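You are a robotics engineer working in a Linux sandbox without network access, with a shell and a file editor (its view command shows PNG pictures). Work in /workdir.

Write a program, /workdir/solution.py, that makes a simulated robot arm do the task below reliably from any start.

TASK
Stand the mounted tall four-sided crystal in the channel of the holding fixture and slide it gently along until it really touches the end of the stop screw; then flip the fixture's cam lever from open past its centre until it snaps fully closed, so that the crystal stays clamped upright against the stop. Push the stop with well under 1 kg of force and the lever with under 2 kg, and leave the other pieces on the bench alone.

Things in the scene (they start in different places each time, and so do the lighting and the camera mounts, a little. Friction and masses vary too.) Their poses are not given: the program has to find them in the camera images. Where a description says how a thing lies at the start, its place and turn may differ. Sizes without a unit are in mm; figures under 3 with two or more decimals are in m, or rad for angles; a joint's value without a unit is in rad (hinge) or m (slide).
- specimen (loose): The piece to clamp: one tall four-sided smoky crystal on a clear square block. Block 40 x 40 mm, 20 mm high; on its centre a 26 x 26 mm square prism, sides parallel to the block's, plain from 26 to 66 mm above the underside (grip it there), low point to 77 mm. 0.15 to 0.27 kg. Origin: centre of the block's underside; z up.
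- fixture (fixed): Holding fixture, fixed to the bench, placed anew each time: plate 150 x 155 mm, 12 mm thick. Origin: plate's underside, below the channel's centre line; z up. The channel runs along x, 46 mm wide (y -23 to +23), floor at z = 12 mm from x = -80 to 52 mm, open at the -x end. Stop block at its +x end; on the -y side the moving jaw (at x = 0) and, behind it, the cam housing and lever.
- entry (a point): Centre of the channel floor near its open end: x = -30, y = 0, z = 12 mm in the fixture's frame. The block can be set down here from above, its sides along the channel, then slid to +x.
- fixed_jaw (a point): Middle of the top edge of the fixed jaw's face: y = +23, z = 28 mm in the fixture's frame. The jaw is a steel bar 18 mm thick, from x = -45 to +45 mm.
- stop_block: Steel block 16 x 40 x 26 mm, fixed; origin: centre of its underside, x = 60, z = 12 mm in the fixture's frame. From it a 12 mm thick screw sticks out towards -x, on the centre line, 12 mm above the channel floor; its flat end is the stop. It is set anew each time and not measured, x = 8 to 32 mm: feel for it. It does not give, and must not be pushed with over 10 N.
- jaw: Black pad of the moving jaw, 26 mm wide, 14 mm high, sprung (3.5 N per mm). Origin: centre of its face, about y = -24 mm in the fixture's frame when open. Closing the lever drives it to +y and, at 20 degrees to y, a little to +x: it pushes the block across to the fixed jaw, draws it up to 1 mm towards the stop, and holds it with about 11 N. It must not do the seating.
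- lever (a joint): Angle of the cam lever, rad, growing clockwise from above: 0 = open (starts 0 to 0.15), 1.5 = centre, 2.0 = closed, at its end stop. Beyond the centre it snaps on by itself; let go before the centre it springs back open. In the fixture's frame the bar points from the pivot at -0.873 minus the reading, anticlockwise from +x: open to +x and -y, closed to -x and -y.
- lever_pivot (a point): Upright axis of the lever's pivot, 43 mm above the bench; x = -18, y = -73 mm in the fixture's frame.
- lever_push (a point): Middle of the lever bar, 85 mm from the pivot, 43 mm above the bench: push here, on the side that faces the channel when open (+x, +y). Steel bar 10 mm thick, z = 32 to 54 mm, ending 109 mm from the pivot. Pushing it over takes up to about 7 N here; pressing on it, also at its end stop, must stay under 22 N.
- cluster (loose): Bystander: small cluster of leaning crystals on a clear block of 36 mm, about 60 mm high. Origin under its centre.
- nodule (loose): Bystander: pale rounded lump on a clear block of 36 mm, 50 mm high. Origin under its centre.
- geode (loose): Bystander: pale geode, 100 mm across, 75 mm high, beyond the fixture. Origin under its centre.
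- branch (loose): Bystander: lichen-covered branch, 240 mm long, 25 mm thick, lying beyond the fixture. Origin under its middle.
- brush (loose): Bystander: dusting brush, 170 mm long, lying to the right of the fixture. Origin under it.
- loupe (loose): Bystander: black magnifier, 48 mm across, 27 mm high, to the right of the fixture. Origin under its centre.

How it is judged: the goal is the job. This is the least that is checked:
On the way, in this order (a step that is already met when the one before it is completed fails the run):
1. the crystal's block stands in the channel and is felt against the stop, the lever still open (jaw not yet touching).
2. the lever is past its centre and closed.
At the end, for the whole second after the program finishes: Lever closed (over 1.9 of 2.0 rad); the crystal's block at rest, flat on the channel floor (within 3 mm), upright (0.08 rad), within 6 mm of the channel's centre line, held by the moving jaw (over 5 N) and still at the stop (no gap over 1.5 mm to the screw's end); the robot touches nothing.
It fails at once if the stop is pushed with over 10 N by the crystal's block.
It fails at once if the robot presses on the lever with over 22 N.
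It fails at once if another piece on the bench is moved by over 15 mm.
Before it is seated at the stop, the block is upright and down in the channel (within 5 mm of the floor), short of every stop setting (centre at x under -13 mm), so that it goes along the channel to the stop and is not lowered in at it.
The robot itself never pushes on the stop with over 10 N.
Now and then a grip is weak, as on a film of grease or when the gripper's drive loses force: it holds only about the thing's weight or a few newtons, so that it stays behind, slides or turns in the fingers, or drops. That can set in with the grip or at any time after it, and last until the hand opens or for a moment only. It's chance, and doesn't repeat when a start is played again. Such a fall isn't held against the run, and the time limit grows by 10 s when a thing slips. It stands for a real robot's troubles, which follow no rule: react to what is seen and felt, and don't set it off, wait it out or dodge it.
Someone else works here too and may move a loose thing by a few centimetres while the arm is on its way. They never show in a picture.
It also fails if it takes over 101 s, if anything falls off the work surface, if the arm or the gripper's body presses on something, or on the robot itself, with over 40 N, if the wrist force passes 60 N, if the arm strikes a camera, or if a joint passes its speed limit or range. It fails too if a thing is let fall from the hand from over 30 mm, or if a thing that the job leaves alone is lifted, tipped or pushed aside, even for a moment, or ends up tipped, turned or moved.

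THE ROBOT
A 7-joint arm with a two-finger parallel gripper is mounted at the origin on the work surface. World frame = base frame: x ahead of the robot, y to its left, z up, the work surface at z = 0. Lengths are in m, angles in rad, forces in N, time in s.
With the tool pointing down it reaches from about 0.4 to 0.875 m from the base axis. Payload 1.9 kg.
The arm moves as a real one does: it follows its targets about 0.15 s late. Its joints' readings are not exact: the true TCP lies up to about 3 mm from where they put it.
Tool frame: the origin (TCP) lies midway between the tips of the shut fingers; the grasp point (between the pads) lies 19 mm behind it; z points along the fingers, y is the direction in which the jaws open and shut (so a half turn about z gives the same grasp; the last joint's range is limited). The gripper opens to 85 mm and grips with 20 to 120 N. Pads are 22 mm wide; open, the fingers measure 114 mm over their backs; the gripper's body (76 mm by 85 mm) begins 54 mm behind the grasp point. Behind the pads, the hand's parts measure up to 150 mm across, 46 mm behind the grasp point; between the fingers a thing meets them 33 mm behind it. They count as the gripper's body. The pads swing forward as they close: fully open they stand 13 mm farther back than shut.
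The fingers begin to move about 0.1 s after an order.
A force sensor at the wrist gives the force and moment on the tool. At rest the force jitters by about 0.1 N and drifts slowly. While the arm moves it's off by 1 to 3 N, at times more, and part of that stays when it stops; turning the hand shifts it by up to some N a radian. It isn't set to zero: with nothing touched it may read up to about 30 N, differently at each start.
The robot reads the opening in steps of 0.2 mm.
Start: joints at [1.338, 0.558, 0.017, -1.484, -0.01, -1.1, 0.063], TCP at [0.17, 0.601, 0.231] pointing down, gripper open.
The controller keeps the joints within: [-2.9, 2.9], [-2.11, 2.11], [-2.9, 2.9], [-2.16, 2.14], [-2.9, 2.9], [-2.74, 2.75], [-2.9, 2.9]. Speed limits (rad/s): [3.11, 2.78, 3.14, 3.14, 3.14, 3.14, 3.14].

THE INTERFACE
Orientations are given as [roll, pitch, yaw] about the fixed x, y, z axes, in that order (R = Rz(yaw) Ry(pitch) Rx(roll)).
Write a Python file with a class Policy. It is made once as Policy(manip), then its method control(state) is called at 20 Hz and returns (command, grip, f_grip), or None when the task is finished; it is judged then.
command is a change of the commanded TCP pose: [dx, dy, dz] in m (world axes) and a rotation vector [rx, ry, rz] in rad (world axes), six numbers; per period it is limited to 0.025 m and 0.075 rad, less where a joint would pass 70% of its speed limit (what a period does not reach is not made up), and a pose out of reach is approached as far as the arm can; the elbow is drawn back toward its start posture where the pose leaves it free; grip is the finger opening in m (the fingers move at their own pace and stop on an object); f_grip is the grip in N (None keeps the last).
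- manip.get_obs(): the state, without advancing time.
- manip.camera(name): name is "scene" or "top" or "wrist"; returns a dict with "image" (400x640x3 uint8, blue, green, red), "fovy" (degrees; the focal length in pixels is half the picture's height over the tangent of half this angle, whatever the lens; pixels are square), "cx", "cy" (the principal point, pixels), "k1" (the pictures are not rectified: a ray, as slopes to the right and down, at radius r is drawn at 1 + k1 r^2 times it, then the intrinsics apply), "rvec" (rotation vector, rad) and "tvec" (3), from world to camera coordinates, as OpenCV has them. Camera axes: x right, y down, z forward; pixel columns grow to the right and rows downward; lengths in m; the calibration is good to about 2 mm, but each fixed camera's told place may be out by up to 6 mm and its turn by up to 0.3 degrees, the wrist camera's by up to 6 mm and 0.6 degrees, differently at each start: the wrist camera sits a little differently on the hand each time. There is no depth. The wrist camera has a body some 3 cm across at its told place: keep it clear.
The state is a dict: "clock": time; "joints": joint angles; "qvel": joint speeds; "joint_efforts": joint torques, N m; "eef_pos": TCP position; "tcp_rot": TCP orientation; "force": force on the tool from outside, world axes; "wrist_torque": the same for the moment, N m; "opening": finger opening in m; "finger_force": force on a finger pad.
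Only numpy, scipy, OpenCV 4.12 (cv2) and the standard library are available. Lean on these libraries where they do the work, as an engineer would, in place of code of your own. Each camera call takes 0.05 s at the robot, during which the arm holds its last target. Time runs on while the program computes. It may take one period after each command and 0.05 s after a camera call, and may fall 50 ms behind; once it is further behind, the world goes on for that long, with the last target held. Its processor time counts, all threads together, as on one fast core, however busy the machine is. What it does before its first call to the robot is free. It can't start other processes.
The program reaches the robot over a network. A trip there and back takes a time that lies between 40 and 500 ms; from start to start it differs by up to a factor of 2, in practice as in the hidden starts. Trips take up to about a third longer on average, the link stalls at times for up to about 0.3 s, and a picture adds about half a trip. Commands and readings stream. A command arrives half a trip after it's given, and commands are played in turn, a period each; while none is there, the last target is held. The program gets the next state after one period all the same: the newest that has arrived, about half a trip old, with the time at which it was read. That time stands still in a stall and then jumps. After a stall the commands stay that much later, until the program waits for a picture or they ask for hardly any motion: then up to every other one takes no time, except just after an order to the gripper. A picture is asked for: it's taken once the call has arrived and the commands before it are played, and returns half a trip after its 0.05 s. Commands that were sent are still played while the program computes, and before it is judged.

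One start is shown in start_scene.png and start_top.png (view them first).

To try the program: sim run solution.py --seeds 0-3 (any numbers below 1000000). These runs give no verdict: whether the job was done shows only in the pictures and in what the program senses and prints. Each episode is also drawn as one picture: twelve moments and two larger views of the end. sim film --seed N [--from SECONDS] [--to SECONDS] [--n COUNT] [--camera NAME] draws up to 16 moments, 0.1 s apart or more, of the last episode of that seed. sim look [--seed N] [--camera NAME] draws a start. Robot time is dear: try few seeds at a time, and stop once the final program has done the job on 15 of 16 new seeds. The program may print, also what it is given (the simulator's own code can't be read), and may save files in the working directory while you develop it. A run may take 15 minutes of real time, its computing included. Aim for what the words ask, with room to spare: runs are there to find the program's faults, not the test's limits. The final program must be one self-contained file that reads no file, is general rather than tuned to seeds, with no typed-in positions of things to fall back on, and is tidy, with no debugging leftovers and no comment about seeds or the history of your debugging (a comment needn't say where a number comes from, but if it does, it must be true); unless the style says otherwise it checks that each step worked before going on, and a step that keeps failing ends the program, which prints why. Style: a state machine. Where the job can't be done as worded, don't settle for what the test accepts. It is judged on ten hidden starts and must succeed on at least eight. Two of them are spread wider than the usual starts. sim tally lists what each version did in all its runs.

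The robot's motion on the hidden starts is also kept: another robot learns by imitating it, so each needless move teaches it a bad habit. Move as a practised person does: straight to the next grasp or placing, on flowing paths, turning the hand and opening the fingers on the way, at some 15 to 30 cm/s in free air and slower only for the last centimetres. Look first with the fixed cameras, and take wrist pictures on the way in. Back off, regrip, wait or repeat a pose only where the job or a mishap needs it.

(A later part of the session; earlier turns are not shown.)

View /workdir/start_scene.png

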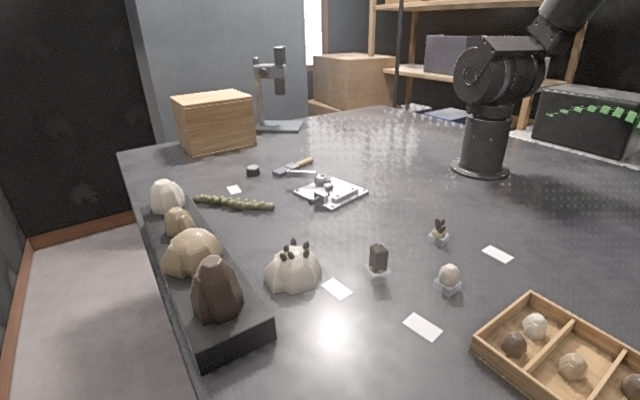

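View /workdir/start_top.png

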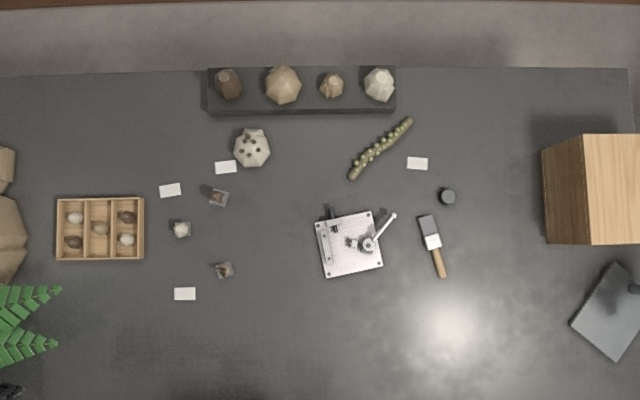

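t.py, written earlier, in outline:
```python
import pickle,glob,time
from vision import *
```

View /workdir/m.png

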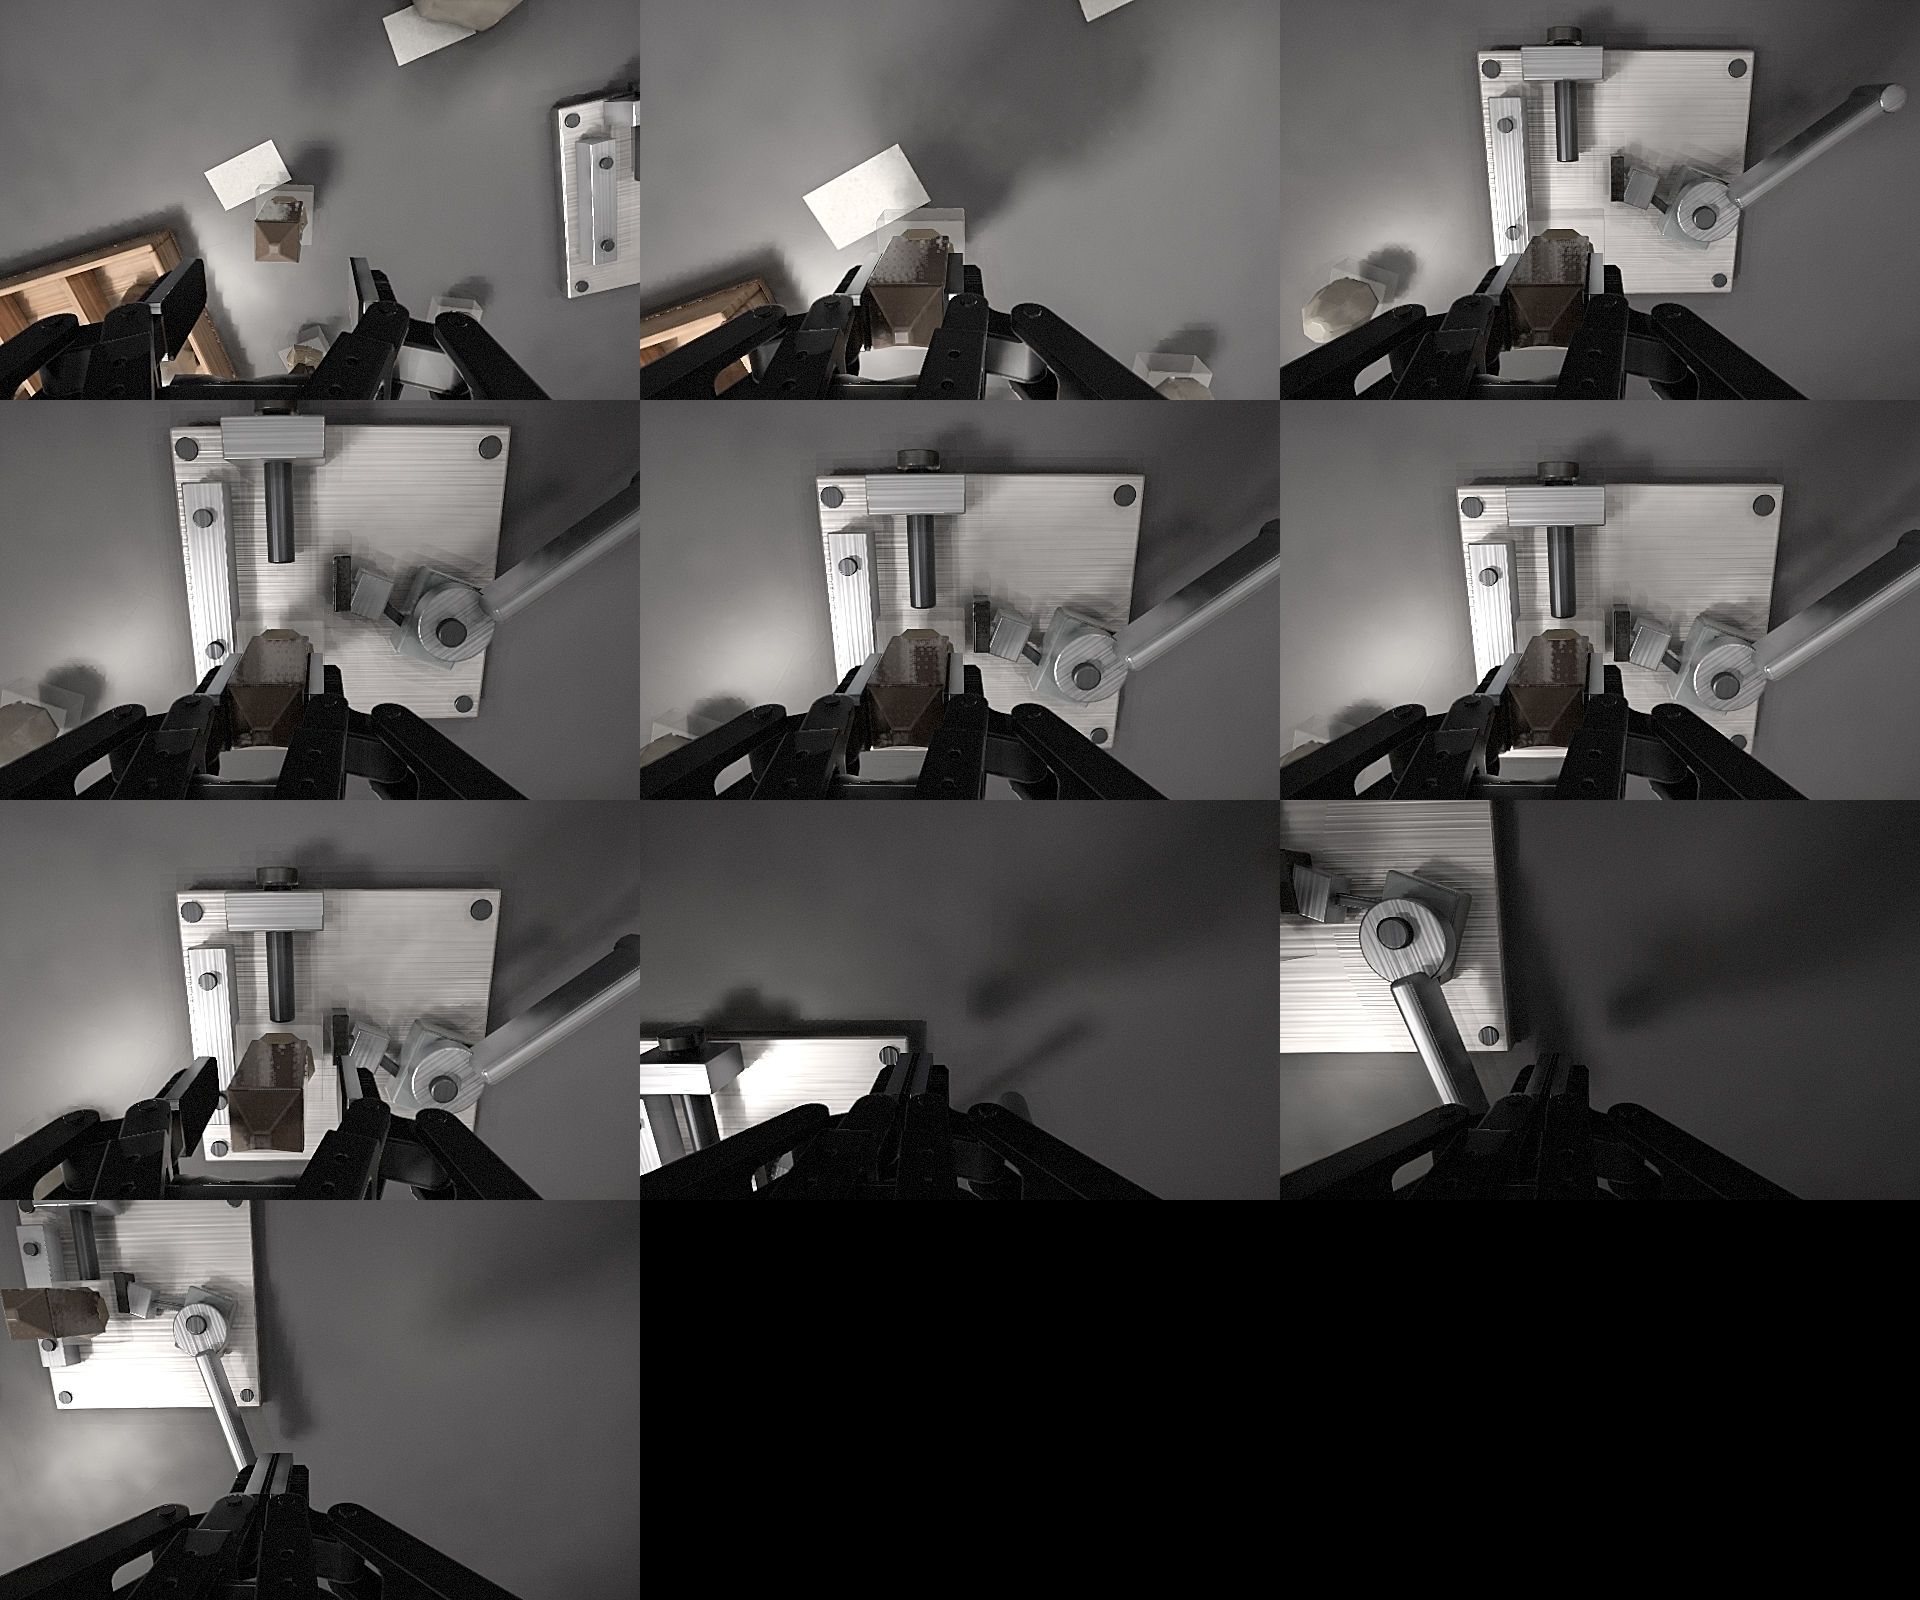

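```bash
cd /workdir; cat > t5.py <<'E'
from t import *
p,l,fx,m=pickle.load(open('data/exp.pkl','rb'))
he=np.linalg.inv(tool_pose(p[2]['st']))@Picture(p[2]).camera
c=locate_crystal(Picture(p[3],m),np.array([.63,.32]))
tool=lambda k:Picture(p[k]).camera@np.linalg.inv(he)
held=np.linalg.inv(tool(4))@c;print(held[:3,3]*1e3,Rotation.from_matrix(held[:3,:3]).as_euler('xyz',True))
held=np.diag([1,-1,-1,1.]);held[:3,3]=(.0005,0,.0308)
A=[]
for k in(4,5,6,8,9):
    w=Picture(p[k],m);po=tool(k)@held
    f,s=w.refine(CRYSTAL,po,(.003,.0005,.003,1e-6,.05,1e-6));d=np.linalg.inv(po)@f
    print(d[:3,3]*1e3,Rotation.from_matrix(d[:3,:3]).as_euler('xyz',True),s)
    w.image=255*(w.image/255)**.6
    A.append(draw(w,CRYSTAL,po if k!=9 else f,(120,160),5))
A.append(draw(Picture(p[3],m),CRYSTAL,c,(75,100),8))
cv2.imwrite('m.png',np.vstack([np.hstack(A[:3]),np.hstack(A[3:])]))
E
python3 t5.py
```

View /workdir/m.png

```text
[0.62 0.33 0.  ] [ 0.63  0.32 -0.  ] 0.8526315789473684 0.8685532008576907
[0.64 0.4  0.  ] [0.63 0.41 0.  ] 0.48704663212435234 0.6400555408490456
[ 0.48 -0.62 30.77] [-179.82    0.12    0.  ]
[-0.14  0.07  0.4 ] [ 0.   -0.46 -0.  ] 0.7513227513227513
[0.01 0.14 0.5 ] [ 0.   -0.49 -0.  ] 0.746031746031746
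[-0.33  0.21  0.14] [ 0.   -0.43 -0.  ] 0.7407407407407407
[-0.   -0.03  0.92] [ 0.   -0.28 -0.  ] 0.8042328042328042
[-1.33  0.7  -3.22] [ 0.   -1.76 -0.  ] 0.7513227513227513
```

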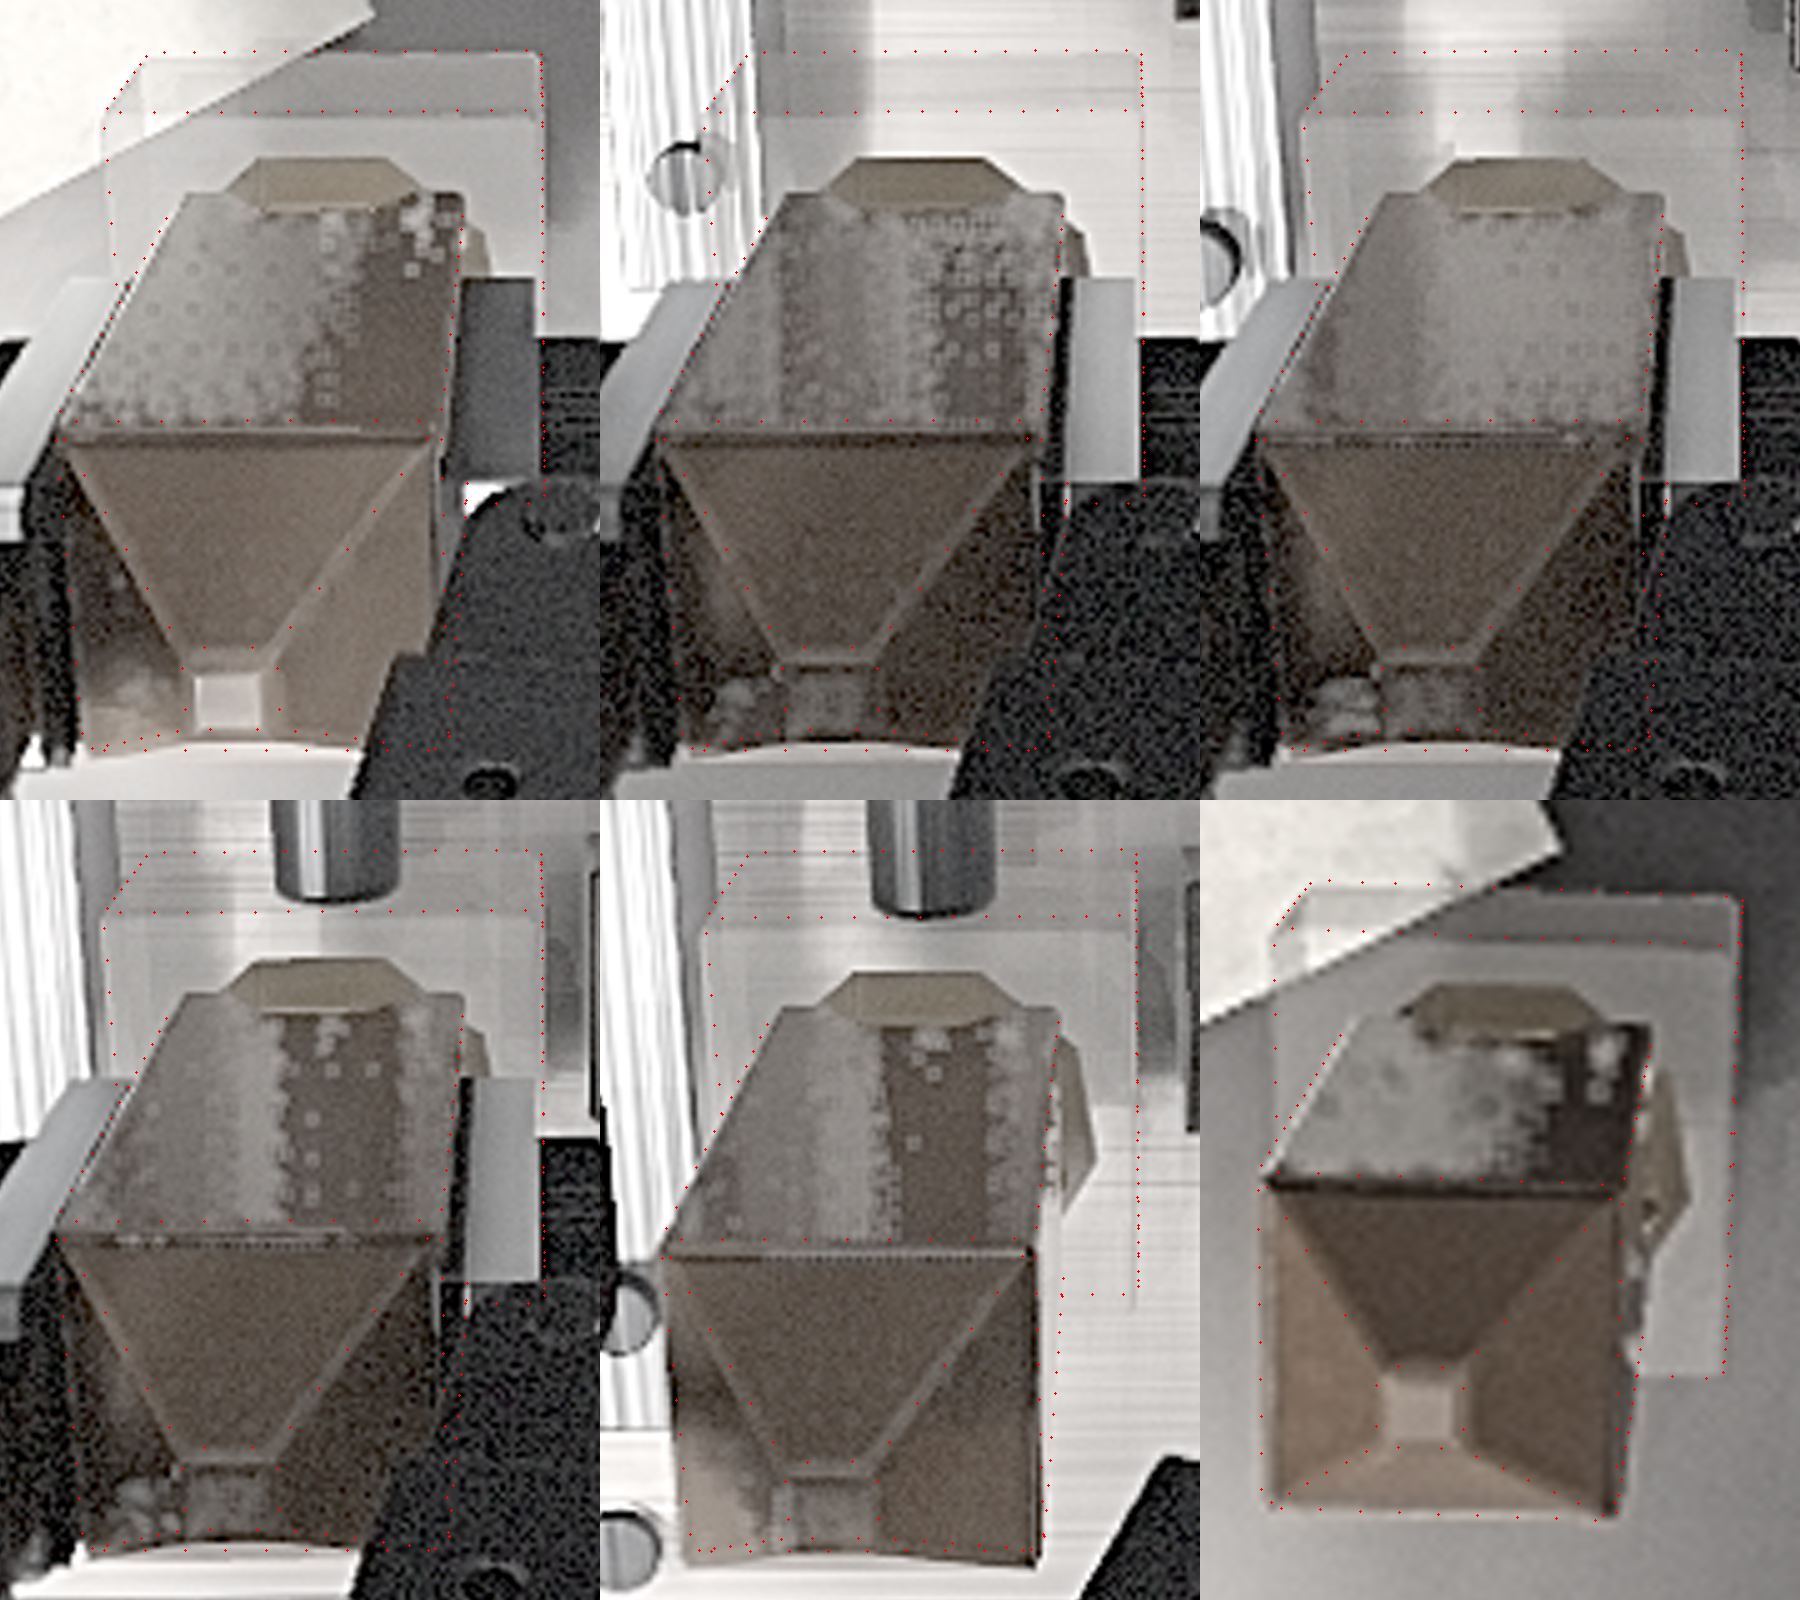

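```bash
cd /workdir; cat > t6.py <<'E'
from t import *
p,l,fx,m=pickle.load(open('data/exp.pkl','rb'))
he=np.linalg.inv(tool_pose(p[2]['st']))@Picture(p[2]).camera
held=np.diag([1,-1,-1,1.]);held[:3,3]=(.0005,0,.0308)
w=Picture(p[4],m);po=Picture(p[4]).camera@np.linalg.inv(he)@held
pts,_=CRYSTAL.seen_from(to_local(po,w.eye));uv=w.project(to_world(po,pts));c=(uv.min(0)+uv.max(0))/2-np.array([60,80])
print(to_local(po,w.on_plane(np.array([[258,158],[388,158],[190,194],[460,194]])/5+c,.020))*1e3)
print(to_local(po,w.on_plane(np.array([[60,437],[436,437]])/5+c,.066))*1e3,to_local(po,w.on_plane(np.array([[195,672],[262,672]])/5+c,.077))*1e3)
d=D[0];a=Picture(d['wrist'],m);b=Picture(d['top'])
for z in(.05,.1,.15,.2): print(z,a.on_plane([[472,217]],z)*1e3,b.on_plane([[58,330],[62,278]],z)*1e3)
E
python3 t6.py
```

```text
[[ 15.55   6.05  20.08]
 [ 15.47  -5.88  20.04]
 [ 12.08  12.5   20.09]
 [ 11.91 -12.41  20.01]]
[[ 11.85  12.69  66.09]
 [ 11.72 -12.68  66.01]] [[ 1.23  2.17 77.03]
 [ 1.21 -2.06 77.02]]
0.05 [[317.54 524.89  50.  ]] [[277.72 621.93  50.  ]
 [412.27 612.74  50.  ]]
0.1 [[300.69 546.2  100.  ]] [[288.92 592.65 100.  ]
 [417.59 583.86 100.  ]]
0.15 [[283.85 567.51 150.  ]] [[300.12 563.37 150.  ]
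 [422.91 554.98 150.  ]]
0.2 [[267.   588.82 200.  ]] [[311.32 534.09 200.  ]
 [428.24 526.11 200.  ]]
```

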